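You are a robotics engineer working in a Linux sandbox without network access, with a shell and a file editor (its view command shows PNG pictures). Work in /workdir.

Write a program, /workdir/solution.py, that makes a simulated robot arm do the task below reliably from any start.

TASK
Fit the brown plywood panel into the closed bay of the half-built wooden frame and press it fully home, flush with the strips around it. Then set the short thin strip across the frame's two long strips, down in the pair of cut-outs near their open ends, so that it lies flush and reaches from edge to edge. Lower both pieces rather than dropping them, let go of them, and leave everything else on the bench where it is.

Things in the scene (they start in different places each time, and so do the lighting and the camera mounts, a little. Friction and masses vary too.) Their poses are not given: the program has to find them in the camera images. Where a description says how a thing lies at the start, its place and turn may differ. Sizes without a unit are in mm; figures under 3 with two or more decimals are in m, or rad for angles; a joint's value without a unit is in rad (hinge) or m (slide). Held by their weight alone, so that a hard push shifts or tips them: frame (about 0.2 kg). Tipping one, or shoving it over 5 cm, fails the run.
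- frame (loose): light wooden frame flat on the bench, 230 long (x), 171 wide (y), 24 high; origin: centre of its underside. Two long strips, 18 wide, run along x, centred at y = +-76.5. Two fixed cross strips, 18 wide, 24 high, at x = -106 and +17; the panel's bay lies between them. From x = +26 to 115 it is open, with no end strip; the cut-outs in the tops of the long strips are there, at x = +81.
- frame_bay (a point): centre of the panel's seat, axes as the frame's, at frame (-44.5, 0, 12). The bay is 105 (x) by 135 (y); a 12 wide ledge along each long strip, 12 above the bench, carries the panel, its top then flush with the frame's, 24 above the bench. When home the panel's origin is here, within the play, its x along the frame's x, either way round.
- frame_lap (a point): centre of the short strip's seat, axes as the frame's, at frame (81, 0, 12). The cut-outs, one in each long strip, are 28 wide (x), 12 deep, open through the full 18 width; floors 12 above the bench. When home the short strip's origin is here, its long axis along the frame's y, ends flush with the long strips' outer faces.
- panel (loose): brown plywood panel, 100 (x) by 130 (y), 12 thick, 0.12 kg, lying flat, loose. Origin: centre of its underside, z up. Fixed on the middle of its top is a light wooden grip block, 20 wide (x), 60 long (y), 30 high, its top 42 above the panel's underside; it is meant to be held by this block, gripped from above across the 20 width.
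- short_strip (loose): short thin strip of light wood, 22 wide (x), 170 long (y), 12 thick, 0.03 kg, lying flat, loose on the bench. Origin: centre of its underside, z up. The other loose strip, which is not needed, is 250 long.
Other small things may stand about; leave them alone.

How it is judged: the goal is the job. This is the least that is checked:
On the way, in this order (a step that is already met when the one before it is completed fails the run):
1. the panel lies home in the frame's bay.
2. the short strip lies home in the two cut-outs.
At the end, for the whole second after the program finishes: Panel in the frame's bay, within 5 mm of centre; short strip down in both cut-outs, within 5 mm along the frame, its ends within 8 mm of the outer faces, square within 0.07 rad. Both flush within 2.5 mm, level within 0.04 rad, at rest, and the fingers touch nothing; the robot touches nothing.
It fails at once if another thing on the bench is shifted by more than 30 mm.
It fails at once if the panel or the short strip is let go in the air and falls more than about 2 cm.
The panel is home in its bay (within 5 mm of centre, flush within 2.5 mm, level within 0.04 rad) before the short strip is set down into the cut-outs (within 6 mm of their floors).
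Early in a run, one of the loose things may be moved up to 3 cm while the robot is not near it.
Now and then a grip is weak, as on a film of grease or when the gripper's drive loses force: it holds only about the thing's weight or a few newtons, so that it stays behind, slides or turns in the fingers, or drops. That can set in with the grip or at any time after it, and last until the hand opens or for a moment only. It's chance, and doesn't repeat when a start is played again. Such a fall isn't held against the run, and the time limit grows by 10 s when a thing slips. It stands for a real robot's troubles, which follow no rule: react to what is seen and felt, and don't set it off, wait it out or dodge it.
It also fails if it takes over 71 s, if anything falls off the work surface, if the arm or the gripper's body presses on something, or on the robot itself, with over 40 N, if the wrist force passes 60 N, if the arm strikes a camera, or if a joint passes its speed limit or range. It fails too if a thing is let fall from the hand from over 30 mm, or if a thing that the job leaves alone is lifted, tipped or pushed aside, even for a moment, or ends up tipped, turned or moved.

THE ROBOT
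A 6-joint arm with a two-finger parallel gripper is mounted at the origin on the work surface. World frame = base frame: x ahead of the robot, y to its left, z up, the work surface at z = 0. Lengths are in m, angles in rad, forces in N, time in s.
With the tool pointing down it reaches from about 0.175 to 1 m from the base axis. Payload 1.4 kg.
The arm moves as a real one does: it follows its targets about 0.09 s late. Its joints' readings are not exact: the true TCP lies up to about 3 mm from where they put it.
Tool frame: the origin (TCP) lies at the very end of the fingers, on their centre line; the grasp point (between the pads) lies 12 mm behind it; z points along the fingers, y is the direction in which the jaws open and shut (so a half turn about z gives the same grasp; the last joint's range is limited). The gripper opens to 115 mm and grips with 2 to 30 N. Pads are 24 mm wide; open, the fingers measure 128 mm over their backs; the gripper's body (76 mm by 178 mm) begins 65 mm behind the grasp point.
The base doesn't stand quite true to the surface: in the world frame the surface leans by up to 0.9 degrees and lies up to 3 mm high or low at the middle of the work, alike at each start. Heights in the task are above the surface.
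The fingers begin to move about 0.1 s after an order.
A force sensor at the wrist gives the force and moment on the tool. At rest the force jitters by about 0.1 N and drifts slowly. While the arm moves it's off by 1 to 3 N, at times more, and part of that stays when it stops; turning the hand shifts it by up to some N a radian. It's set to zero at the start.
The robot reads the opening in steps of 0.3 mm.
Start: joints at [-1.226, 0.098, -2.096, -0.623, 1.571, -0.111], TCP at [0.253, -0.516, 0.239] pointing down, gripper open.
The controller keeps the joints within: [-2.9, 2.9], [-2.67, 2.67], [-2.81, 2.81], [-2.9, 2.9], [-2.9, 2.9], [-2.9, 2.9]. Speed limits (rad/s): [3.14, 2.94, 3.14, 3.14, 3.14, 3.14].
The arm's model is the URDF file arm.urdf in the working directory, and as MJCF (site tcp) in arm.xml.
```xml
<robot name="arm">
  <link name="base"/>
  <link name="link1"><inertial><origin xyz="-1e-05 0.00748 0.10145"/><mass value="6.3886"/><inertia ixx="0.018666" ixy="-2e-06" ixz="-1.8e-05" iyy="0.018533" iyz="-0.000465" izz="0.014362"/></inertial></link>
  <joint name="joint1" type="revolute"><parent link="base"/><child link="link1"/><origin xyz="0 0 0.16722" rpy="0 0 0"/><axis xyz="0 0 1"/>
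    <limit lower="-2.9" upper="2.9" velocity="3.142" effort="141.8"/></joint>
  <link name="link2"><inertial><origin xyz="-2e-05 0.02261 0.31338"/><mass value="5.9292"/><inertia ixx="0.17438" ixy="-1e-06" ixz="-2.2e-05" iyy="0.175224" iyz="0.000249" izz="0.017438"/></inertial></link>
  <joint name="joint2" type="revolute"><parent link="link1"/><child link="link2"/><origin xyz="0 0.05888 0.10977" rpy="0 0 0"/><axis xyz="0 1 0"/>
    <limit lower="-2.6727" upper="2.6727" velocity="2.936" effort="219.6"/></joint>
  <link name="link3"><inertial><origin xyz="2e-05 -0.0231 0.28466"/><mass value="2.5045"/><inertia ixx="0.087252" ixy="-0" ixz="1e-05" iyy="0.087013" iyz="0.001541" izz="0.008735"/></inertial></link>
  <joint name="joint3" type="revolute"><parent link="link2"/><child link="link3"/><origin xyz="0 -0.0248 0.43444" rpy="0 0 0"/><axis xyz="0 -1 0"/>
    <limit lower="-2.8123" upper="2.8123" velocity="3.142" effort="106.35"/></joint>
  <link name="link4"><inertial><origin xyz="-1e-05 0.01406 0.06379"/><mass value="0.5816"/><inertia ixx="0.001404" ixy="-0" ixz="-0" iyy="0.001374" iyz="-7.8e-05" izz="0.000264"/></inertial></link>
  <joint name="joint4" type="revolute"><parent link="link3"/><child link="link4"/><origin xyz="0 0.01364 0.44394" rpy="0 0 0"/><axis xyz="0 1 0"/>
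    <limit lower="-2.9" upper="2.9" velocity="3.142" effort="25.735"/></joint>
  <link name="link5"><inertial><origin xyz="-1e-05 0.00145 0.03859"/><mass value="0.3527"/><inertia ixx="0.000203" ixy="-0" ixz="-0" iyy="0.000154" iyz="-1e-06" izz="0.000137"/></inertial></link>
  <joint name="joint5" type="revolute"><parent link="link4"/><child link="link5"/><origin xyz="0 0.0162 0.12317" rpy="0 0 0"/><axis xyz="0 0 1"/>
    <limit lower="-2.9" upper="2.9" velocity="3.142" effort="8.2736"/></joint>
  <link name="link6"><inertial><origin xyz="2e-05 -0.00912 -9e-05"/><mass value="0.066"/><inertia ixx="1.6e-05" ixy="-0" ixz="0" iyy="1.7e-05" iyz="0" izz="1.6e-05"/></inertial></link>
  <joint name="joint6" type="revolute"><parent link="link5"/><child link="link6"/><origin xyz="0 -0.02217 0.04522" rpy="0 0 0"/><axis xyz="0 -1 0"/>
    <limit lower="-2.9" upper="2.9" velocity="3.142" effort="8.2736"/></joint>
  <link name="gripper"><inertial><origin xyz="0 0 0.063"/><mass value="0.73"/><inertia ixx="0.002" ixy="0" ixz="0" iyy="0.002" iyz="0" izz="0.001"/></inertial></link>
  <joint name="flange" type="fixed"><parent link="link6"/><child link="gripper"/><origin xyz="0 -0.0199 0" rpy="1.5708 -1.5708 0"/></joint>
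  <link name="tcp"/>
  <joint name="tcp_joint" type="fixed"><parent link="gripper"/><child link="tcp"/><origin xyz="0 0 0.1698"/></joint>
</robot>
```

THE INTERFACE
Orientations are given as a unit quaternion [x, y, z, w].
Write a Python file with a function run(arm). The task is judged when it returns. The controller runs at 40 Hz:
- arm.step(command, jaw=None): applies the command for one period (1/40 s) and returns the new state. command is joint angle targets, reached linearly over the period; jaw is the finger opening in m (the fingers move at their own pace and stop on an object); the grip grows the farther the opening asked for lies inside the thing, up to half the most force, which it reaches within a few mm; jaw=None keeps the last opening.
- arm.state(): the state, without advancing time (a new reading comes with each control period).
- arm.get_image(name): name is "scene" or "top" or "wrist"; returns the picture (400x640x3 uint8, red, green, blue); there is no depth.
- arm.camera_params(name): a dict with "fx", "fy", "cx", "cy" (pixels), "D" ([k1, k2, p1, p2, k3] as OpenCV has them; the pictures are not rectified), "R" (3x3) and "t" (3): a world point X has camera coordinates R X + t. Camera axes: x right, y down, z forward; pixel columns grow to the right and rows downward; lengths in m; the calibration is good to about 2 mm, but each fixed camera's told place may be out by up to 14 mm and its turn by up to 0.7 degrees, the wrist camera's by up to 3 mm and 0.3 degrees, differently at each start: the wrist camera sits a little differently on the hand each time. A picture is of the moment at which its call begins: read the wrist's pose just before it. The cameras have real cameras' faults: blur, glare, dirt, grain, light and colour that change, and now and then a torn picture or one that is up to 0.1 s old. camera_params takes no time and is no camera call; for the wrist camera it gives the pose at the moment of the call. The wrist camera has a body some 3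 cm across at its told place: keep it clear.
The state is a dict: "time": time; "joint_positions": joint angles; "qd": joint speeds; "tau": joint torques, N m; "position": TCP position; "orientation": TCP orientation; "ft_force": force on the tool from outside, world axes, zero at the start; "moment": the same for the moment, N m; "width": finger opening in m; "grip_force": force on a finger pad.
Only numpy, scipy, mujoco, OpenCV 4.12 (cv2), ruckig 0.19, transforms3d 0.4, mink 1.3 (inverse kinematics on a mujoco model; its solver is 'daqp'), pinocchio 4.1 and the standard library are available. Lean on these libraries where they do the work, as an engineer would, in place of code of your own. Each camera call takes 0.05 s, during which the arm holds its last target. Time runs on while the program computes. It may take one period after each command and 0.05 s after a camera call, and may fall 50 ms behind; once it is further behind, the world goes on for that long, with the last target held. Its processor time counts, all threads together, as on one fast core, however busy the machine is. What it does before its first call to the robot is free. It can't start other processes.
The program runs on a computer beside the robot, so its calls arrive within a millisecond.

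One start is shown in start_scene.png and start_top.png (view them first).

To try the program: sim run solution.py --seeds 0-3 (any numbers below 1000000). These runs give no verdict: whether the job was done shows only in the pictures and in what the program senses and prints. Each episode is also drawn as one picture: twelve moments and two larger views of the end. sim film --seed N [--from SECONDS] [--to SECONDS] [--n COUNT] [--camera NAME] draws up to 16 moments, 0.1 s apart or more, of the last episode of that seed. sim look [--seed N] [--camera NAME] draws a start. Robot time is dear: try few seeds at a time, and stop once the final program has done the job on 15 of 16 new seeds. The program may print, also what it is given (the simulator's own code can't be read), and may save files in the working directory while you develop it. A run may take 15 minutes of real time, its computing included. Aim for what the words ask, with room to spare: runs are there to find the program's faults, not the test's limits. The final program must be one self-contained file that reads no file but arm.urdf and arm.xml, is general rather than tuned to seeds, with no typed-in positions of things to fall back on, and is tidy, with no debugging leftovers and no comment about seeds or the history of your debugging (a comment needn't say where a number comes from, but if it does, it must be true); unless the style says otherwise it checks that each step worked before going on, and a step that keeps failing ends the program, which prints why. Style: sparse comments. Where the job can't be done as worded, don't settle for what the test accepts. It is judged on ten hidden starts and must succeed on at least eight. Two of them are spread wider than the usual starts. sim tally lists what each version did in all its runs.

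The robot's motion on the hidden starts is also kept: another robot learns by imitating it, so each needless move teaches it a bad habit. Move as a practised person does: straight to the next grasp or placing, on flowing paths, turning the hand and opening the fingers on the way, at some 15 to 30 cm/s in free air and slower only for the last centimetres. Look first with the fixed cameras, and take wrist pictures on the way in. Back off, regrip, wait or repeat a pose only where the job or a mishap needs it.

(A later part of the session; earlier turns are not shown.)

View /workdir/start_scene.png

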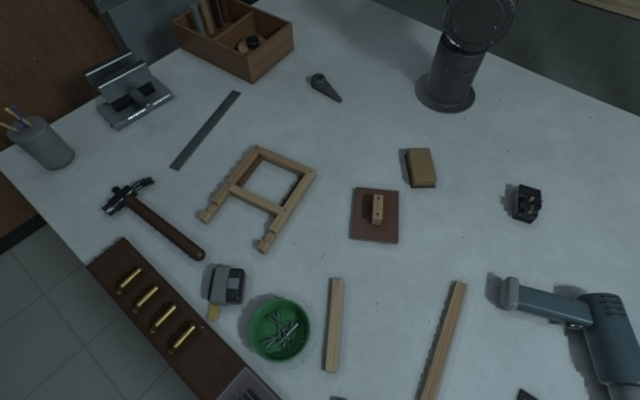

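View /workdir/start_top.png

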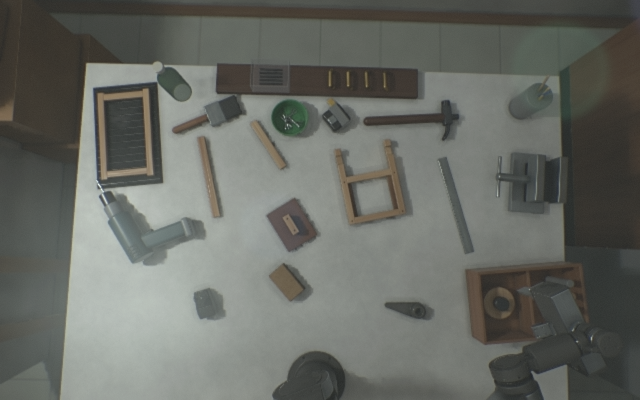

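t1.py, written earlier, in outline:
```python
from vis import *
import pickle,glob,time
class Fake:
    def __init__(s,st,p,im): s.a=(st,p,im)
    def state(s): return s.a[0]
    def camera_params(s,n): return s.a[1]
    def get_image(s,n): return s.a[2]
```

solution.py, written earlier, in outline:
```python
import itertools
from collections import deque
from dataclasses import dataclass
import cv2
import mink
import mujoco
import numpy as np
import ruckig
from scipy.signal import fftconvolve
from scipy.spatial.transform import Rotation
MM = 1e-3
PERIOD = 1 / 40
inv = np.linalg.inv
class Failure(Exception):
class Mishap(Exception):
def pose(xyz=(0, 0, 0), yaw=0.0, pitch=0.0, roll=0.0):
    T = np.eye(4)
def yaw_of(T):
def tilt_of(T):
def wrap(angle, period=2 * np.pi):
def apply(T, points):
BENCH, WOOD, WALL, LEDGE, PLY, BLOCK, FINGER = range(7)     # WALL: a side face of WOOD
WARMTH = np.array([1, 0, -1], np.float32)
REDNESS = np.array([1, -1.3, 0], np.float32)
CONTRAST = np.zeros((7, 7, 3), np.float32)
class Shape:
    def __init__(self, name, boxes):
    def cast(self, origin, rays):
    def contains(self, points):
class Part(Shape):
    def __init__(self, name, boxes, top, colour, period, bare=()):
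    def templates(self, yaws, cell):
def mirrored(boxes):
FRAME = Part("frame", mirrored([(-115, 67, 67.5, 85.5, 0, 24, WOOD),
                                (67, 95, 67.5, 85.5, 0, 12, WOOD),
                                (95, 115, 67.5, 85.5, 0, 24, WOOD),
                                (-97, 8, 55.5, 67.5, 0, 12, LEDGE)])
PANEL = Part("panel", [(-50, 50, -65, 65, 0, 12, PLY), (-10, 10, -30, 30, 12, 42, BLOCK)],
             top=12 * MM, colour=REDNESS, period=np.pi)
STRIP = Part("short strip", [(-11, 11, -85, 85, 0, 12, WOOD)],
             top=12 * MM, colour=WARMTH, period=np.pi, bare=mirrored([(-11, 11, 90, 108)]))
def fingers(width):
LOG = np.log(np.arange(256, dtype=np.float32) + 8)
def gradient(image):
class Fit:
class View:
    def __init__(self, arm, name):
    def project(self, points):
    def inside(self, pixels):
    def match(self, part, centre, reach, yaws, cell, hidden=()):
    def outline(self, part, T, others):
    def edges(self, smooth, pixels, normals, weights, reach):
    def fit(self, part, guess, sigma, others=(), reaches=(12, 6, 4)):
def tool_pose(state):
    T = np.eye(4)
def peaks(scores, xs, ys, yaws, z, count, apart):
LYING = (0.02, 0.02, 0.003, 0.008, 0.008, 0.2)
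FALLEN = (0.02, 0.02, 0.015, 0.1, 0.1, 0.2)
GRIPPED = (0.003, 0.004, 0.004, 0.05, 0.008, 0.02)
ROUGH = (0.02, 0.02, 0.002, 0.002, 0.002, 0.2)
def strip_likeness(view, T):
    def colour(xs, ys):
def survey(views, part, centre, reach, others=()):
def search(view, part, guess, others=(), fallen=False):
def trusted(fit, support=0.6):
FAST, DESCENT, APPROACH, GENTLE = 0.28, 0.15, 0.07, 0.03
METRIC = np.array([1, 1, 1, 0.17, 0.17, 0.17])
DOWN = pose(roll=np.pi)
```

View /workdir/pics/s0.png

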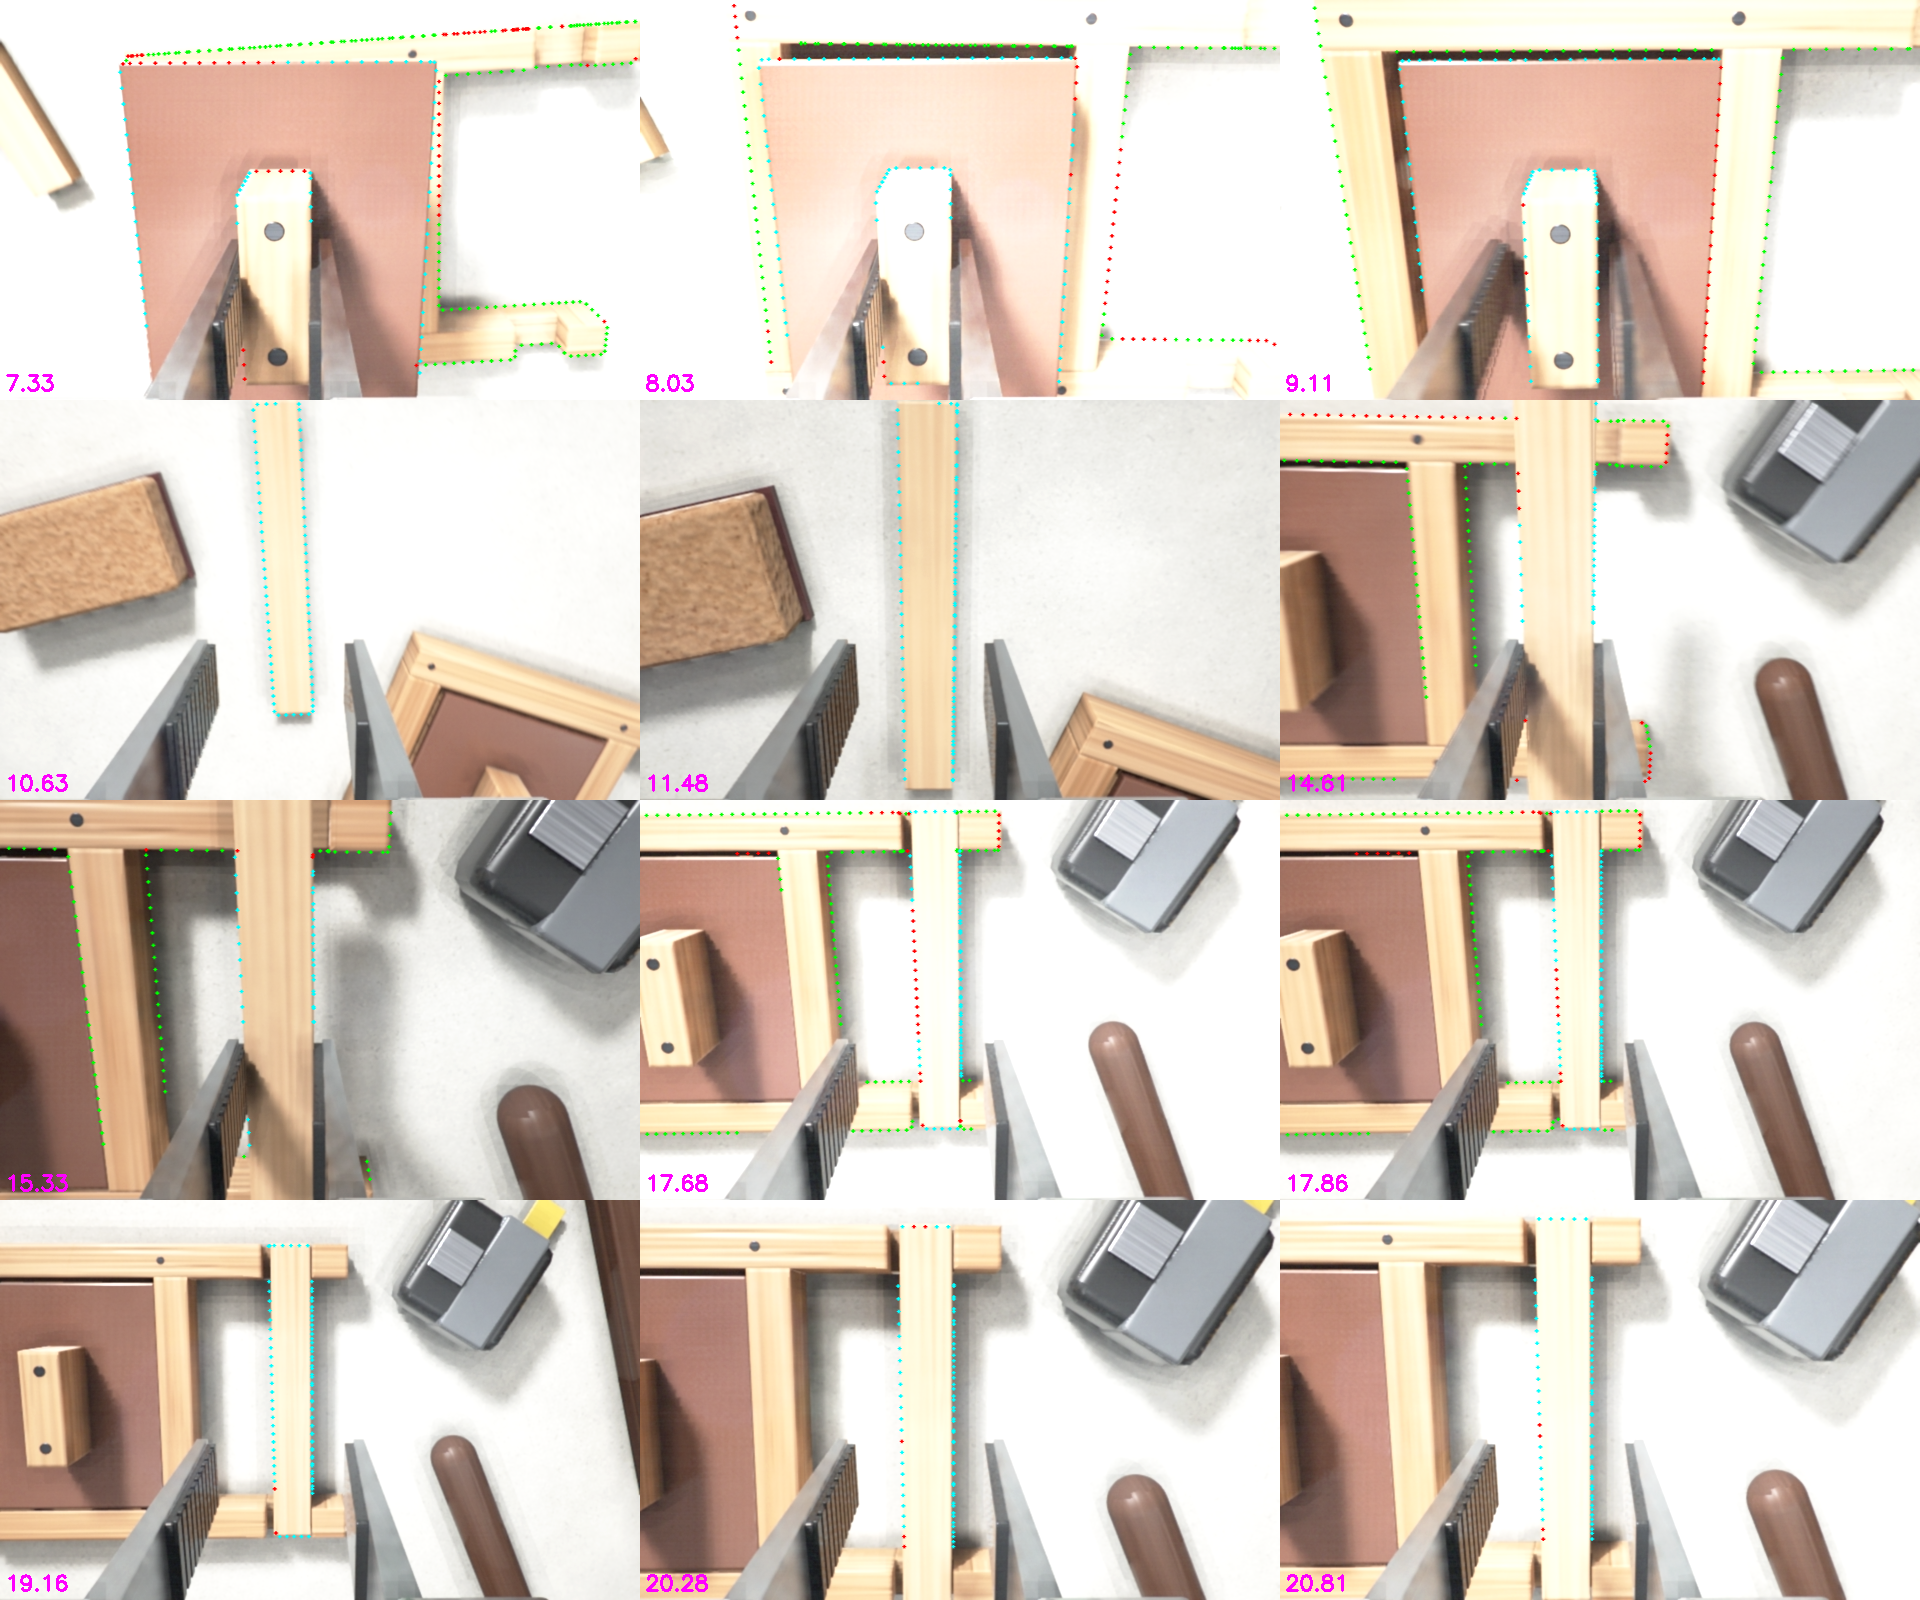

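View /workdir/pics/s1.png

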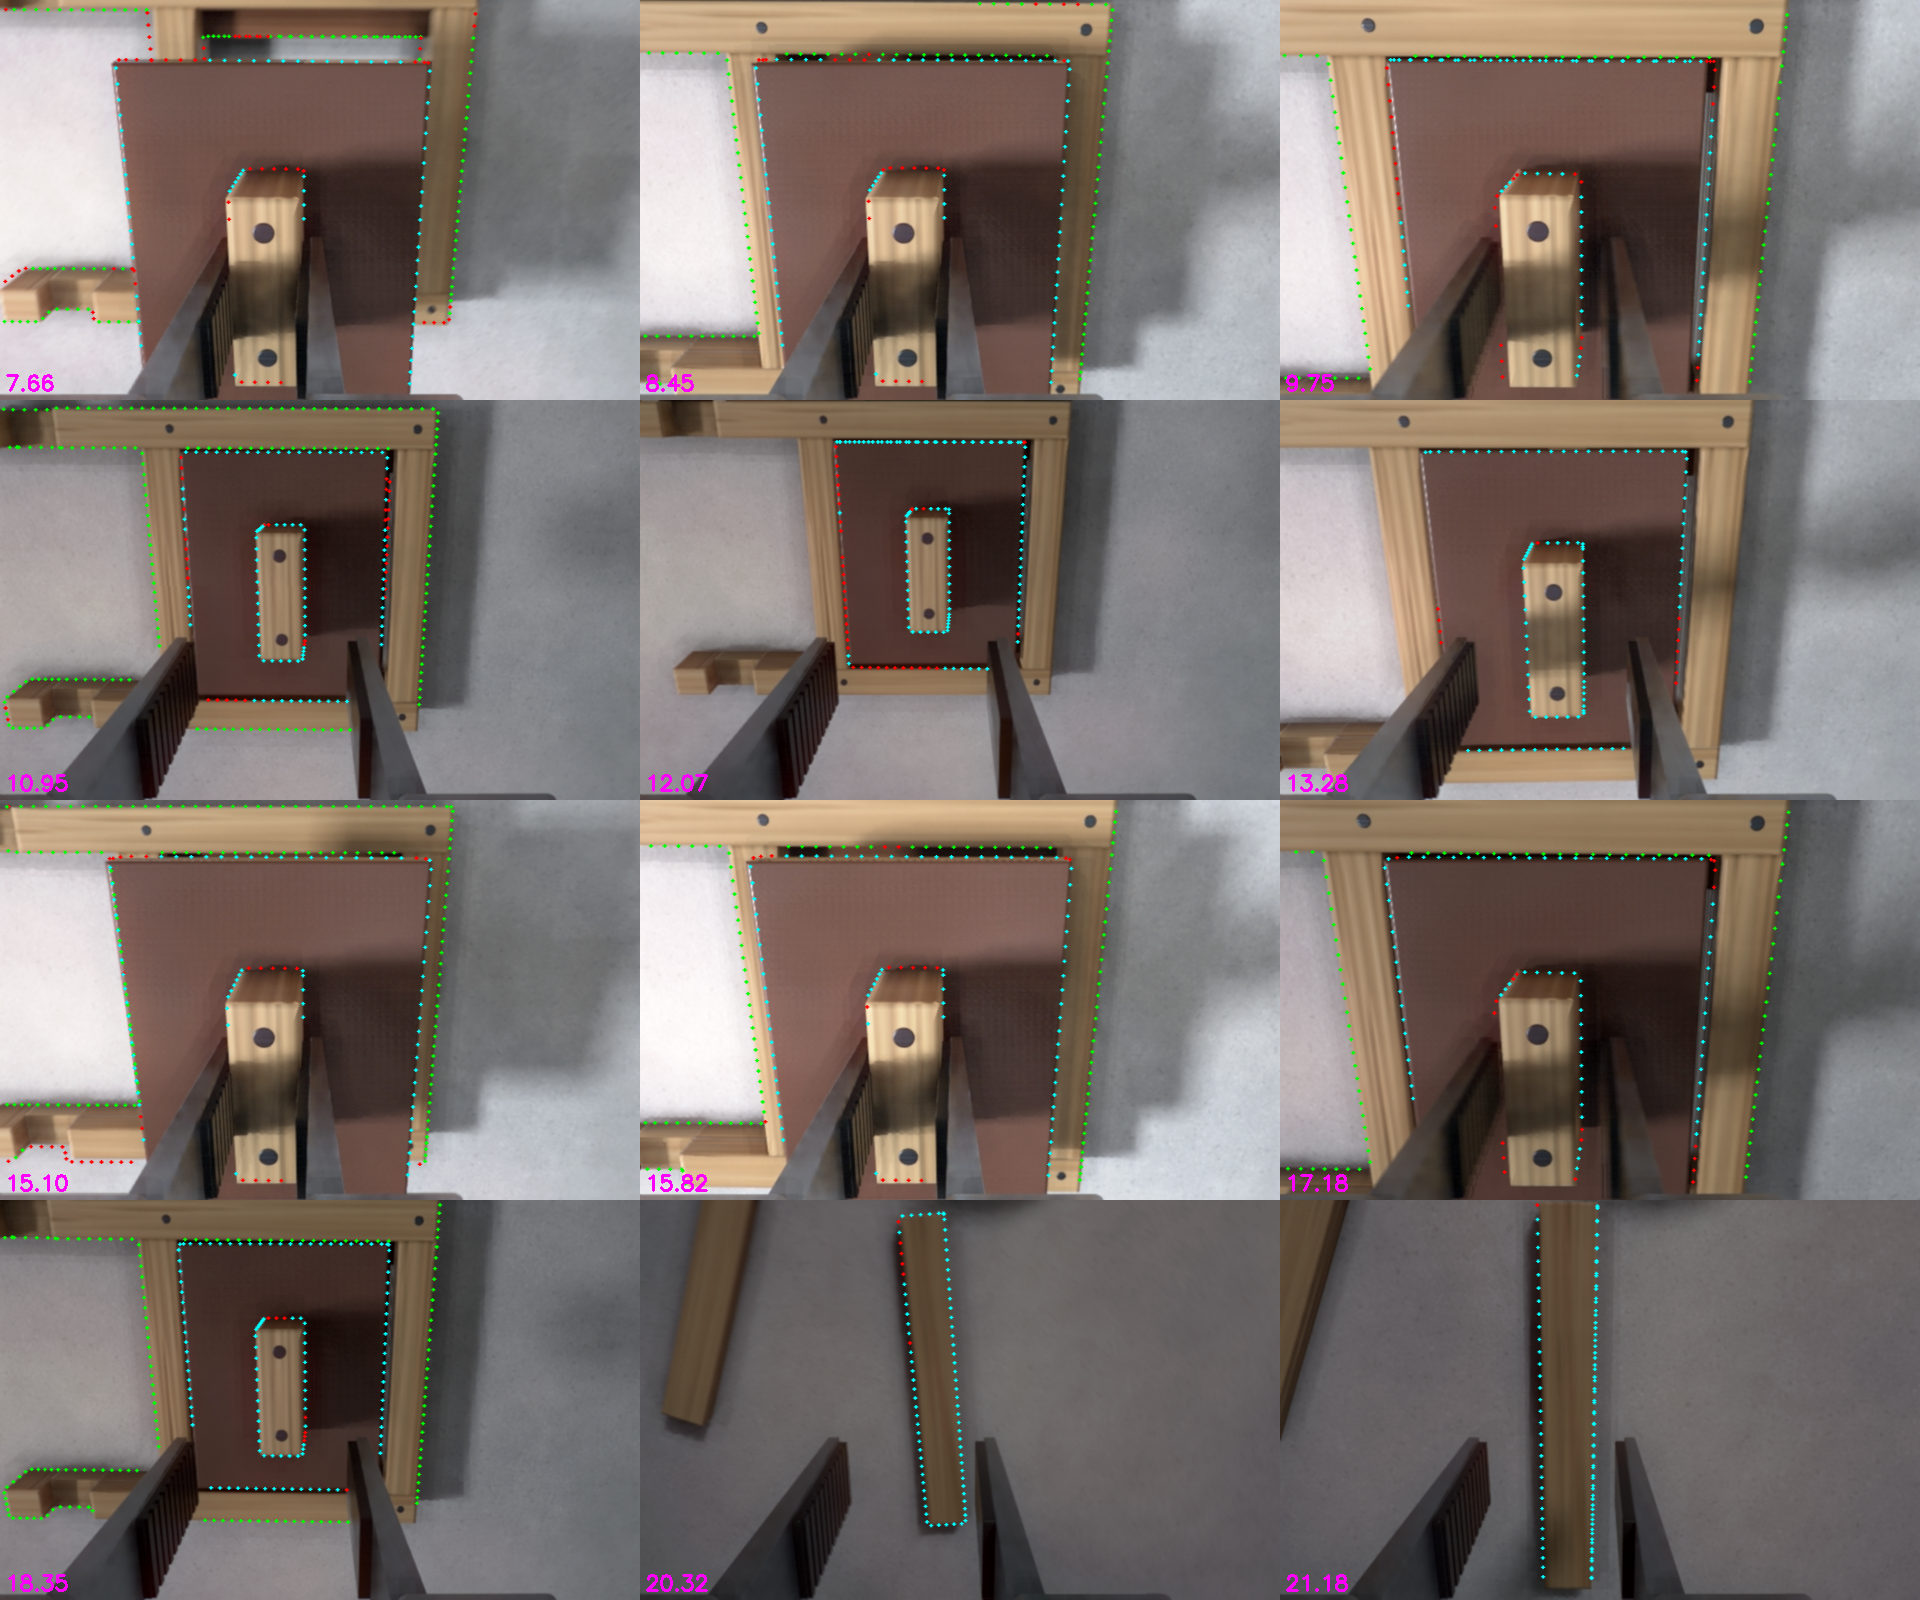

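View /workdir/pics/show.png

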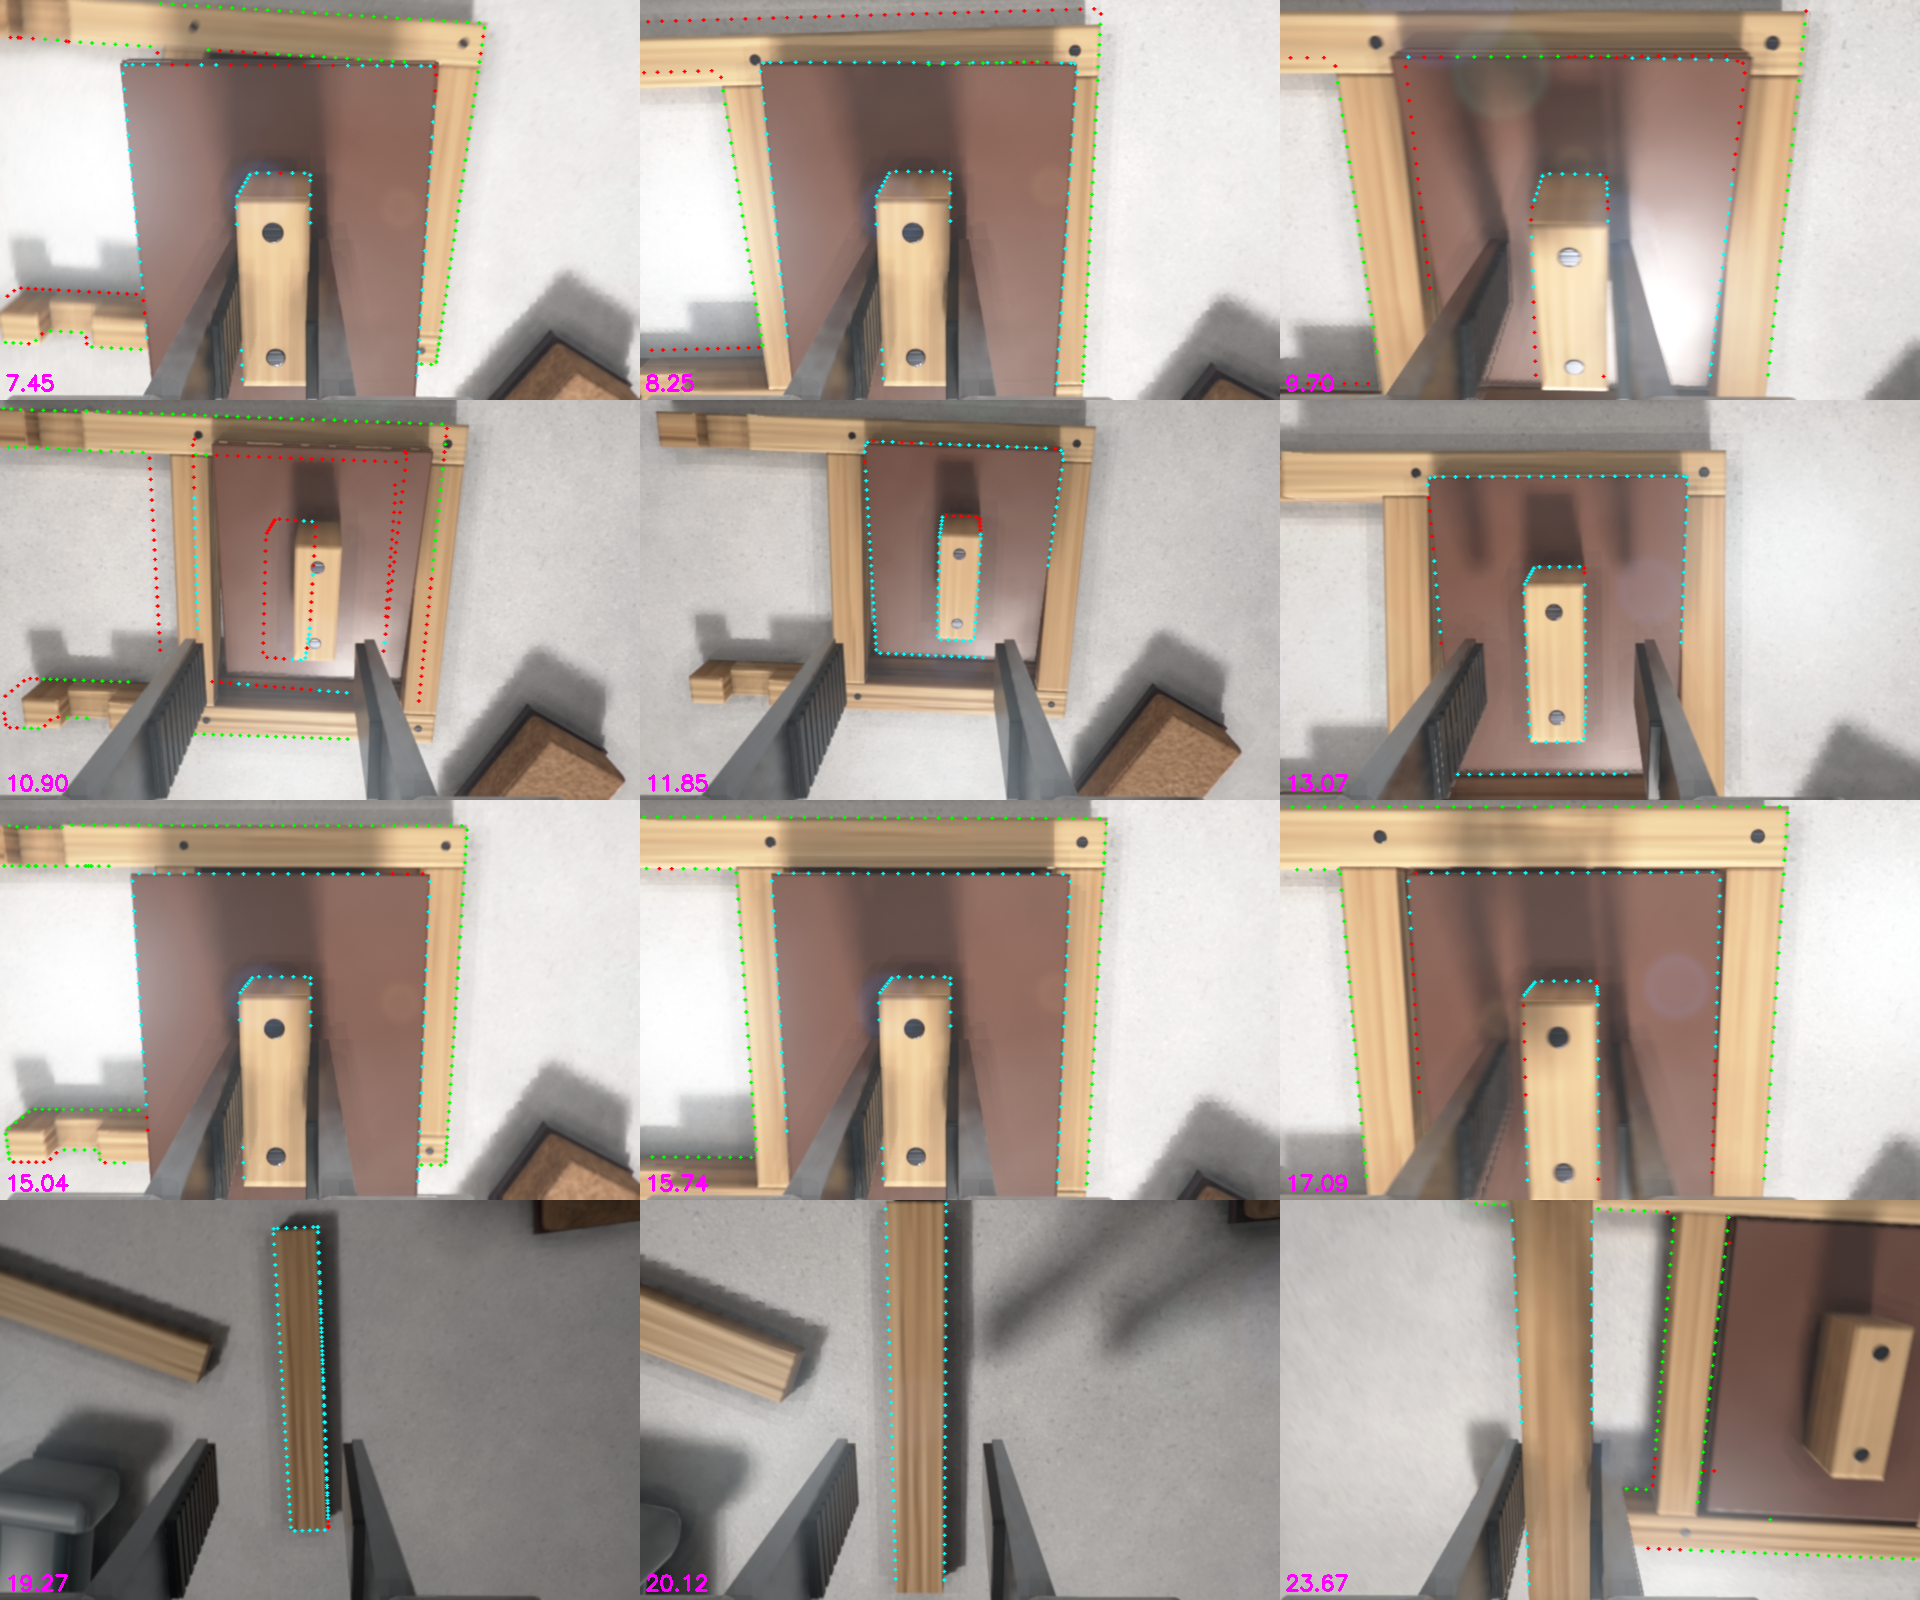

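```bash
cd /workdir; sed -i "s/np.array(s\['ft_force'\]),/np.array(s['ft_force']),np.array(s['moment'])*1e3,/" trace.py_; python trace.py_ data/r_835400821.pkl 8.2 9.9 2; echo; python trace.py_ data/r_835400821.pkl 16 17.2 2; echo;  python trace.py_ data/r_844929843.pkl 15.3 16.9 2; echo;  python trace.py_ data/r_802123737.pkl 7.9 9.6 2; echo; python trace.py_ data/r_802123737.pkl 17 18.8 2
```

```bash
cd /workdir; cat > scr.py <<'E'
import pickle,glob
from solution import *
from t1 import Fake
# rectified crops round the screws, 0.1 mm per pixel
rows=[]
for f in sorted(glob.glob('data/h_*')):
    d=pickle.load(open(f,'rb')); row=[]
    for k,part,i,pts in(('frame',FRAME,1,[(-106,76.5,24),(17,76.5,24),(-106,-76.5,24),(17,-76.5,24)]),('panel',PANEL,7,[(0,18,42),(0,-18,42)])):
        sh=d['shots'][i]; v=View(Fake(*sh),'wrist'); x,y,a=d['o'][k][0,:3]; T=search(v,part,pose((x,y,0),a)).pose
        for p in pts:
            u=np.arange(-100,101)*.1; G=(np.stack(np.broadcast_arrays(u[:,None],u,0),-1)+p)*MM
            c=cv2.remap(sh[2],v.project(apply(T,G)).astype('f4'),None,cv2.INTER_CUBIC)
            g=c[...,0].astype(float); m=(g<(np.median(g)+g[85:115,85:115].mean())/2)&(np.hypot(u[:,None],u)<5); ii,jj=np.nonzero(m)
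            print(k,p,'%.2f %.2f r=%.2f'%(u[ii].mean(),u[jj].mean(),np.sqrt(m.sum()*.01/np.pi))); row.append(c[:,:,::-1])
    rows.append(np.hstack(row))
cv2.imwrite('pics/o.png',np.vstack(rows))
E
python scr.py
```

```text
8.22 [ 407.2 -124.4   59.7] v 17 [-0.4 -0.3 -1.3] [ 5.6 11.7  8.1] w 20.0 g 15.0
8.32 [ 407.9 -124.7   58.9] v 10 [-0.2 -0.2 -1.2] [0.6 0.3 5.1] w 20.0 g 15.0
8.38 [ 408.  -124.7   58.6] v 7 [-0.4 -0.1 -1.2] [ 7.3 30.5 10.3] w 20.0 g 15.0
8.43 [ 408.4 -124.9   58.1] v 14 [-0.  -0.5 -0.8] [0.2 6.6 6. ] w 20.0 g 15.0
8.47 [ 408.9 -124.8   57.1] v 26 [ 0.2 -0.7 -0.7] [-11.4  14.7   1.2] w 20.0 g 15.0
8.53 [ 409.4 -124.2   55.5] v 40 [ 0.2 -0.5 -1. ] [-2.8 22.  12.7] w 20.0 g 15.0
8.57 [ 410.1 -123.4   53.5] v 46 [-0.1 -0.6 -1.6] [-1.8 15.2 11.2] w 20.0 g 15.0
8.62 [ 410.9 -122.4   51.6] v 45 [-0.1 -0.4 -1.4] [10.5 11.1  0.4] w 20.0 g 15.0
8.68 [ 411.6 -121.7   49.8] v 40 [ 0.1  0.1 -1. ] [17.8  0.2  7. ] w 20.0 g 15.0
8.72 [ 412.  -121.3   48.1] v 33 [ 0.5 -0.3 -1.7] [9.1 4.4 4.6] w 20.0 g 15.0
8.78 [ 412.1 -121.1   46.6] v 31 [-0.1 -0.5 -1.2] [2.6 5.1 6.3] w 20.0 g 15.0
8.82 [ 412.  -121.1   45.1] v 30 [-0.2 -0.5 -1.1] [3.5 4.1 3.2] w 20.0 g 15.0
8.88 [ 411.9 -121.1   43.7] v 29 [ 0.  -0.3 -0.9] [ 2.  18.8  1.8] w 20.0 g 15.0
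8.93 [ 411.9 -121.    42.2] v 28 [-0.2 -0.1 -0.9] [ 2.4 24.   2.7] w 20.0 g 15.0
8.97 [ 411.9 -121.1   40.8] v 29 [-0.  -0.3 -0.8] [ 1.8 21.  -6.2] w 20.0 g 15.0
9.03 [ 412.  -121.1   39.4] v 29 [-0.4 -0.4 -0.9] [12.5 24.4  6.4] w 20.0 g 15.0
9.07 [ 412.1 -121.1   38. ] v 27 [ 0.2 -0.2 -0.4] [-12.3 -80.4   5.2] w 20.0 g 15.0
9.12 [ 412.1 -121.1   36.4] v 31 [ 0.2 -0.4 -0.7] [ 7.7  6.9 -6.6] w 20.0 g 15.0
9.18 [ 412.  -121.1   34.9] v 31 [ 0.  -0.1 -1. ] [10.1 20.8 -1.4] w 20.0 g 15.0
9.22 [ 412.  -121.1   33.3] v 30 [ 0.2 -0.4  0.7] [ 9.8 76.7  2. ] w 20.0 g 15.0
9.28 [ 412.2 -121.2   32. ] v 28 [-0.5 -0.2  1.4] [ 67.6 247.2  -2.3] w 20.0 g 15.0
9.32 [ 412.2 -121.2   30.5] v 30 [-0.4 -0.1  1.6] [ 51.  229.6   3.7] w 20.0 g 15.0
9.38 [ 412.2 -121.2   29. ] v 30 [-0.5 -0.2  1.8] [ 53.4 207.5  -4.2] w 20.0 g 15.0
9.43 [ 412.2 -121.2   27.5] v 30 [-0.5  0.   1.9] [ 42.1 196.   -3.2] w 20.0 g 15.0
9.47 [ 412.4 -121.3   26.2] v 24 [-1.4  0.7 10.4] [265.2 695.9 -30.3] w 20.0 g 15.1
9.53 [ 413.8 -121.8   25.9] v 34 [-3.7  2.4 21.9] [614.9 888.2 -11.9] w 20.2 g 15.1
9.57 [ 414.8 -122.2   25.8] v 18 [-3.8  2.8 26.3] [673.5 906.7  -3.3] w 20.2 g 15.1
9.78 [ 413.7 -121.8   24.9] v 4 [ 1.  -0.4  4.7] [-46.9 -72.   10.4] w 44.7 g 2.3
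9.82 [ 413.5 -121.7   24.9] v 5 [ 1.4 -0.6  4.3] [ -66.2 -139.7   22.4] w 48.1 g 2.1
9.88 [ 413.  -121.5   25. ] v 15 [ 0.9 -0.5  1.9] [ -73.8 -124.4    2.7] w 49.5 g 1.0

16.02 [ 400.7 -116.8   53.7] v 36 [-0.  -0.6 -0.6] [76.  -8.6  7.1] w 20.0 g 13.6
16.07 [ 400.9 -116.9   51.8] v 39 [ 0.  0. -1.] [82.4 -7.4  5.3] w 20.0 g 13.6
16.12 [ 401.  -116.9   49.9] v 38 [-0.4 -0.1 -1.1] [ 74.  -10.5  -2. ] w 20.0 g 13.6
16.17 [ 400.7 -116.8   48. ] v 38 [-0.4 -0.2 -1.2] [ 84.4 -12.9  11.1] w 20.0 g 13.6
16.22 [ 400.5 -116.7   46.3] v 35 [-0.2 -0.3 -1. ] [73.6  1.5  6.9] w 20.0 g 13.6
16.27 [ 400.3 -116.6   44.6] v 32 [-0.  -0.3 -1.1] [88.1 -2.   4.7] w 20.0 g 13.6
16.32 [ 400.3 -116.5   43.2] v 29 [-0.2 -0.2 -0.9] [87.6 -6.7  1.7] w 20.0 g 13.6
16.37 [ 400.3 -116.5   41.7] v 28 [-0.1 -0.3 -0.8] [81.5 -5.8 -5.8] w 20.0 g 13.6
16.42 [ 400.4 -116.6   40.3] v 28 [-0.1 -0.3 -0.9] [ 80.2 -11.6  -0.5] w 20.0 g 13.6
16.47 [ 400.5 -116.6   38.9] v 29 [-0.1 -0.6 -1.2] [77.9  4.3 -4.4] w 20.0 g 13.6
16.52 [ 400.5 -116.6   37.4] v 30 [-0.1 -0.5 -0.9] [ 76.5 -11.4  -4.4] w 20.0 g 13.6
16.57 [ 400.5 -116.6   35.9] v 30 [-0.  -0.5 -0.9] [85.1 -4.3 -3.1] w 20.0 g 13.6
16.62 [ 400.6 -116.6   34.5] v 28 [-0.4  0.2  1.4] [ 95.3 135.    3. ] w 20.0 g 13.6
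16.67 [ 400.7 -116.7   33.1] v 28 [-0.7  0.1  1.3] [102.5 226.  -11.9] w 20.0 g 13.6
16.72 [ 400.7 -116.7   31.6] v 30 [-0.8 -0.2  1.6] [109.7 233.   -6.9] w 20.0 g 13.6
16.77 [ 400.7 -116.7   30.1] v 30 [-0.7 -0.3  1.6] [102.1 194.3   3.3] w 20.0 g 13.6
16.82 [ 400.7 -116.7   28.6] v 30 [-0.7 -0.3  1.7] [ 87.5 166.1   4.9] w 20.0 g 13.6
16.87 [ 400.9 -116.8   27.2] v 26 [-0.9  0.5  7.4] [275.1 570.6 -20.4] w 20.0 g 15.1
16.92 [ 401.6 -117.1   26.5] v 24 [-4.3  1.8 21.7] [ 226.5 1169.8  -89.6] w 20.2 g 15.2
16.97 [ 402.5 -117.6   26.5] v 15 [-4.8  2.  23.9] [ 166.9 1238.1  -99.3] w 20.2 g 15.1
17.17 [ 401.1 -116.8   25.4] v 7 [-0.4 -0.2  0.1] [ 55.3 -16.    0.3] w 44.7 g 0.0

15.33 [ 652.5 -105.7   41.1] v 9 [-1.5 -2.2 -0.5] [-56.9  52.8  24.8] w 21.8 g 15.0
15.43 [ 653.5 -105.9   41.1] v 8 [-1.4 -2.3 -0.2] [-64.2  51.2  29. ] w 21.8 g 15.0
15.48 [ 653.9 -106.    40.9] v 10 [-1.6 -2.2  0.1] [-61.2  63.   27.7] w 21.8 g 15.0
15.53 [ 654.2 -106.1   40.2] v 19 [-1.6 -2.4 -0. ] [-61.5  48.5  25.4] w 21.8 g 15.0
15.58 [ 654.3 -106.1   38.8] v 32 [-1.4 -2.7 -0. ] [-62.5  49.6  27.1] w 21.8 g 15.0
15.63 [ 654.1 -106.1   36.8] v 41 [-1.1 -2.4 -0.1] [-59.3  47.   29.1] w 21.8 g 15.0
15.68 [ 653.8 -106.    34.8] v 42 [-1.  -2.3 -0.4] [-50.9  52.2  22.9] w 21.8 g 15.0
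15.73 [ 653.5 -105.9   32.8] v 38 [-0.9 -2.1 -0.1] [-62.8  49.8  28.5] w 21.8 g 15.0
15.78 [ 653.4 -105.9   31.1] v 34 [-1.1 -2.  -0.3] [-62.7  58.9  22.8] w 21.8 g 15.0
15.83 [ 653.4 -105.9   29.5] v 30 [-1.3 -2.1 -0.2] [-55.5  63.5  27.9] w 21.8 g 15.0
15.88 [ 653.5 -105.9   28.1] v 28 [-1.2 -2.2 -0.3] [-49.3  61.3  25.6] w 21.8 g 15.0
15.93 [ 653.6 -105.8   26.7] v 28 [-1.3 -2.1 -0.3] [-53.5  55.3  21.4] w 21.8 g 15.0
15.98 [ 653.7 -105.7   25.3] v 28 [-1.3 -2.1 -0.1] [-53.   52.9  24.2] w 21.8 g 15.0
16.03 [ 653.8 -105.6   23.8] v 29 [-1.2 -2.3 -0. ] [-54.6  54.   23.6] w 21.8 g 15.0
16.08 [ 653.8 -105.5   22.3] v 30 [-1.1 -2.4 -0.2] [-58.   54.8  19.3] w 21.8 g 15.0
16.13 [ 653.8 -105.4   20.8] v 30 [-1.4 -2.2 -0.3] [-57.   53.7  28.2] w 21.8 g 15.0
16.18 [ 653.8 -105.4   19.3] v 30 [-1.5 -2.4 -0. ] [-63.6  48.   26.8] w 21.8 g 15.0
16.23 [ 653.8 -105.3   17.8] v 30 [-1.4 -2.3 -0.4] [-53.7  49.6  38.2] w 21.8 g 15.0
16.28 [ 653.8 -105.3   16.3] v 30 [-1.4 -2.4 -0.3] [-58.4  47.9  20. ] w 21.8 g 15.0
16.33 [ 653.8 -105.3   14.8] v 30 [-1.4 -2.3 -0.1] [-53.3  51.9  37. ] w 21.8 g 15.0
16.38 [ 654.1 -105.3   13.6] v 20 [-5.6 -1.6 10.8] [ 55.5 739.9  38.2] w 21.8 g 15.1
16.43 [ 655.5 -105.7   13.6] v 29 [-5.2 -2.  13.8] [ 67.9 809.4  43.6] w 21.8 g 15.1
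16.48 [ 656.3 -105.9   13.6] v 12 [-4.8 -1.5 14.3] [ 84.3 847.9  51.6] w 21.8 g 15.1
16.53 [ 655.6 -105.7   12.7] v 27 [-1.8 -2.  -0.1] [-45.6  74.9  29.8] w 25.3 g 0.0
16.58 [ 654.8 -105.5   12.1] v 21 [-1.5 -2.1 -0.3] [-48.8  52.4  18. ] w 31.7 g 0.0
16.63 [ 654.2 -105.3   11.9] v 13 [-1.4 -2.2 -0.2] [-52.3  50.4  20.2] w 38.0 g 0.0
16.68 [ 653.8 -105.2   12.1] v 10 [-1.7 -2.1 -0.2] [-56.7  60.4  25.1] w 40.7 g 0.0
16.73 [ 653.6 -105.2   12.7] v 14 [-1.4 -1.9  0. ] [-57.2  56.1  10.9] w 41.5 g 0.0
16.78 [ 653.6 -105.2   13.6] v 19 [-1.5 -2.2 -0.1] [-54.7  51.4  27.8] w 41.8 g 0.0
16.83 [ 653.5 -105.2   14.9] v 30 [-1.3 -2.1 -0.3] [-60.3  43.   21.6] w 42.0 g 0.0
16.88 [ 653.3 -105.1   17. ] v 48 [-0.9 -2.4 -0.4] [-62.   44.7  31.1] w 42.0 g 0.0

7.91 [ 399.5 -230.9   68. ] v 103 [-1.2 -0.3 -1.5] [21.1 35.7 -6.7] w 20.0 g 15.0
7.96 [ 399.1 -230.7   63.6] v 82 [-0.8 -0.4 -1.6] [22.7 33.6  3.2] w 20.0 g 15.0
8.01 [ 398.9 -230.5   60.3] v 63 [-0.6 -0.4 -1.9] [22.  11.2  8.5] w 20.0 g 15.0
8.06 [ 398.7 -230.4   58.1] v 39 [-0.4 -0.4 -2. ] [14.6 30.4  3.3] w 20.0 g 15.0
8.11 [ 398.9 -230.6   57. ] v 17 [-0.5 -0.4 -1.6] [15.6 21.1 10.4] w 20.0 g 15.0
8.21 [ 399.8 -231.4   56.6] v 14 [-0.7 -0.6 -1.8] [14.5  7.3  2. ] w 20.0 g 15.0
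8.26 [ 400.1 -231.7   56.4] v 8 [-1.  -0.2 -1.4] [10.5 24.1  3.8] w 20.0 g 15.0
8.31 [ 400.4 -231.9   55.9] v 15 [-0.7 -0.3 -1.2] [12.5 16.5  3.4] w 20.0 g 15.0
8.36 [ 400.8 -232.2   54.8] v 27 [-0.4 -0.4 -1.2] [11.6 18.4  6. ] w 20.0 g 15.0
8.41 [ 400.9 -232.3   53.1] v 37 [-0.5 -0.8 -1.4] [12.3 22.2  4.8] w 20.0 g 15.0
8.46 [ 401.  -232.3   51.1] v 41 [-0.5 -0.4 -1.4] [11.9 19.9  0.6] w 20.0 g 15.0
8.51 [ 400.8 -232.3   49.1] v 40 [-0.3 -0.5 -1.5] [13.   6.6  2.5] w 20.0 g 15.0
8.56 [ 400.7 -232.1   47.2] v 37 [-0.2 -0.3 -1.8] [ 6.5 15.9  6.2] w 20.0 g 15.0
8.61 [ 400.5 -232.    45.5] v 33 [-0.4 -0.3 -1.8] [13.3 15.8  0.6] w 20.0 g 15.0
8.66 [ 400.5 -232.    44. ] v 30 [-0.6 -0.  -1.6] [10.3 18.4 -3. ] w 20.0 g 15.0
8.71 [ 400.5 -232.    42.5] v 28 [-0.4 -0.3 -1.7] [16.2 19.2 -0.6] w 20.0 g 15.0
8.76 [ 400.6 -231.9   41.1] v 28 [-0.6 -0.2 -1.6] [11.7 19.9  5.5] w 20.0 g 15.0
8.81 [ 400.7 -231.9   39.7] v 29 [-0.5 -0.5 -1.5] [12.9 12.7 -0.1] w 20.0 g 15.0
8.86 [ 400.8 -231.9   38.3] v 29 [-0.5 -0.4 -1.7] [18.5 15.8  8.6] w 20.0 g 15.0
8.91 [ 400.8 -231.9   36.8] v 30 [-0.5 -0.5 -1.7] [18.4 12.4  2.8] w 20.0 g 15.0
8.96 [ 400.8 -231.8   35.3] v 30 [-0.1 -0.4 -1.6] [12.7 17.2  3.8] w 20.0 g 15.0
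9.01 [ 400.8 -231.8   33.7] v 30 [-0.2 -0.5 -1.7] [ 9.5 -2.9  4.4] w 20.0 g 15.0
9.06 [ 401.1 -232.    32.5] v 26 [-0.7 -0.5  2.5] [144.2 207.9  39.3] w 20.0 g 15.0
9.11 [ 402.  -232.6   31.9] v 28 [-3.5  2.1 17.7] [496.4 922.8  11.5] w 20.0 g 15.1
9.16 [ 403.1 -233.4   31.8] v 26 [-4.3  2.5 22.8] [605.8 999.7   8.7] w 20.2 g 15.2
9.21 [ 403.1 -233.4   31.1] v 31 [-0.3 -0.5 -0.4] [ 1.9 -6.4 -0.1] w 21.3 g 0.0
9.41 [ 401.2 -232.    29.7] v 4 [-0.6 -0.3 -0.2] [6.2 2.  4.2] w 46.8 g 0.0
9.46 [ 401.  -231.8   29.8] v 8 [-0.6 -0.5 -0.2] [ 6.7 17.4  5.7] w 48.9 g 0.0
9.51 [ 400.8 -231.6   30.5] v 17 [-0.3 -0.5 -0.2] [16.3 12.3  0. ] w 46.3 g 0.0
9.56 [ 400.7 -231.5   31.8] v 28 [-0.5 -0.8  0.1] [16.9  6.7  0.4] w 43.4 g 0.0

17.02 [ 525.9 -223.8   51.4] v 12 [-0.4 -0.3 -0.5] [81.  21.  -3.1] w 21.5 g 15.0
17.12 [ 526.4 -224.2   50.5] v 10 [-0.4 -0.5 -0.5] [72.5  8.1  3.1] w 21.5 g 15.0
17.18 [ 526.5 -224.3   50.1] v 9 [-0.4 -0.  -0.5] [76.3 23.7  5.3] w 21.5 g 15.0
17.23 [ 526.8 -224.5   49.6] v 15 [-0.3 -0.4 -0.3] [63.5 20.   2.3] w 21.5 g 15.0
17.27 [ 527.  -224.5   48.5] v 25 [-0.3 -0.7 -0.7] [66.9 20.7 -3.3] w 21.5 g 15.0
17.32 [ 527.2 -224.1   47. ] v 33 [-0.2 -0.7 -0.5] [75.2 16.1  2. ] w 21.5 g 15.0
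17.38 [ 527.2 -223.7   45.2] v 39 [-0.2 -0.6 -0.4] [70.6 20.8  4.2] w 21.5 g 15.0
17.43 [ 527.  -223.2   43.2] v 40 [-0.7 -0.4 -0.6] [79.8 25.9  6.8] w 21.5 g 15.0
17.48 [ 526.7 -223.    41.4] v 37 [-0.4 -0.4 -0.7] [78.  24.2  0.2] w 21.5 g 15.0
17.52 [ 526.5 -222.8   39.6] v 34 [-0.6 -0.4 -0.8] [78.  20.7  0.7] w 21.5 g 15.0
17.57 [ 526.4 -222.8   38. ] v 33 [-0.7 -0.2 -0.4] [75.  11.3  0.4] w 21.5 g 15.0
17.62 [ 526.2 -222.7   36.4] v 32 [-0.6 -0.5 -0.5] [73.6 26.  -7.3] w 21.5 g 15.0
17.68 [ 526.  -222.6   34.8] v 32 [-0.3 -0.7 -0.3] [70.9 14.7 -1.1] w 21.5 g 15.0
17.73 [ 525.9 -222.5   33.3] v 30 [-0.1 -0.3 -0.2] [65.7 20.6 -1.7] w 21.5 g 15.0
17.77 [ 525.9 -222.5   31.9] v 29 [-0.2 -0.1 -0.4] [64.3 17.8 -2.3] w 21.5 g 15.0
17.82 [ 526.1 -222.6   30.5] v 28 [-0.7  0.1 -0.7] [76.  19.2 -2.3] w 21.5 g 15.0
17.88 [ 526.2 -222.7   29.1] v 28 [-0.7 -0.1 -0.4] [67.9 21.6 -1.6] w 21.5 g 15.0
17.93 [ 526.3 -222.7   27.6] v 29 [-0.3 -0.1 -0.5] [75.4 16.1 -1. ] w 21.5 g 15.0
17.98 [ 526.4 -222.8   26.2] v 29 [-0.3 -0.3 -0.1] [68.7 22.2 -0.9] w 21.5 g 15.0
18.02 [ 526.5 -222.8   24.8] v 28 [-0.5 -0.8  1.1] [113.8  47.6  11.3] w 21.5 g 15.0
18.07 [ 526.7 -222.9   23.5] v 27 [-0.7 -0.6  1.6] [120.   44.9   8.4] w 21.5 g 15.0
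18.12 [ 526.8 -223.    22.1] v 28 [-0.6 -1.   1.6] [115.7  23.    1.5] w 21.5 g 15.0
18.18 [ 526.8 -223.    20.6] v 30 [ 0.  -1.1  1.6] [106.   17.    2.2] w 21.5 g 15.0
18.23 [ 526.8 -223.    19.1] v 31 [ 0.  -0.8  1.7] [114.1  14.   -2.1] w 21.5 g 15.0
18.27 [ 526.8 -223.    17.7] v 25 [-3.1  1.3 13.2] [261.9 496.3 -35.1] w 21.5 g 15.1
18.32 [ 527.8 -223.5   17.5] v 23 [-2.8  1.5 15.1] [270.8 542.  -51.3] w 21.5 g 15.1
18.38 [ 528.3 -223.8   17.4] v 7 [-2.9  1.2 14. ] [228.1 508.2 -57. ] w 21.5 g 15.1
18.43 [ 527.5 -223.4   16.6] v 27 [-0.8 -0.2 -0.2] [73.  32.2  6.2] w 25.0 g 0.0
18.48 [ 526.8 -223.    16. ] v 18 [-0.6 -0.2 -0.6] [71.5 37.3  3.3] w 31.4 g 0.0
18.52 [ 526.5 -222.8   16. ] v 8 [-0.3 -0.2 -0.2] [68.6 27.3  3.6] w 38.0 g 0.0
18.57 [ 526.3 -222.7   16.4] v 10 [-0.4 -0.3 -0.3] [64.9 17.9 -1.9] w 40.7 g 0.0
18.62 [ 526.3 -222.7   17. ] v 13 [-0.3 -0.3 -0.1] [62.7 17.3  1.4] w 41.5 g 0.0
18.68 [ 526.3 -222.7   17.8] v 16 [-0.5 -0.2 -0.4] [71.  10.9 -2. ] w 41.8 g 0.0
18.73 [ 526.1 -222.6   18.9] v 27 [-0.2 -0.1 -0.7] [64.4  5.4  4. ] w 42.0 g 0.0
18.77 [ 525.9 -222.5   21. ] v 47 [-0.5 -0.5 -0.8] [64.6  8.1 -0.7] w 42.0 g 0.0
```

```text
frame (-106, 76.5, 24) -0.20 0.73 r=2.33
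frame (17, 76.5, 24) -0.27 0.85 r=4.11
frame (-106, -76.5, 24) -0.09 0.10 r=2.09
frame (17, -76.5, 24) -0.20 0.21 r=3.72
panel (0, 18, 42) -0.14 1.69 r=3.00
panel (0, -18, 42) -0.08 -2.38 r=2.99
frame (-106, 76.5, 24) -0.14 0.19 r=2.03
frame (17, 76.5, 24) -0.90 1.22 r=3.29
frame (-106, -76.5, 24) 0.07 0.12 r=2.06
frame (17, -76.5, 24) -0.36 0.21 r=4.11
panel (0, 18, 42) -1.37 1.34 r=3.61
panel (0, -18, 42) -0.15 -2.12 r=2.89
frame (-106, 76.5, 24) -0.33 -0.21 r=2.06
frame (17, 76.5, 24) -0.79 0.51 r=3.94
frame (-106, -76.5, 24) -0.02 -1.89 r=2.78
frame (17, -76.5, 24) -0.57 0.13 r=2.95
panel (0, 18, 42) -0.15 1.84 r=2.99
panel (0, -18, 42) -0.26 -2.26 r=2.96
```

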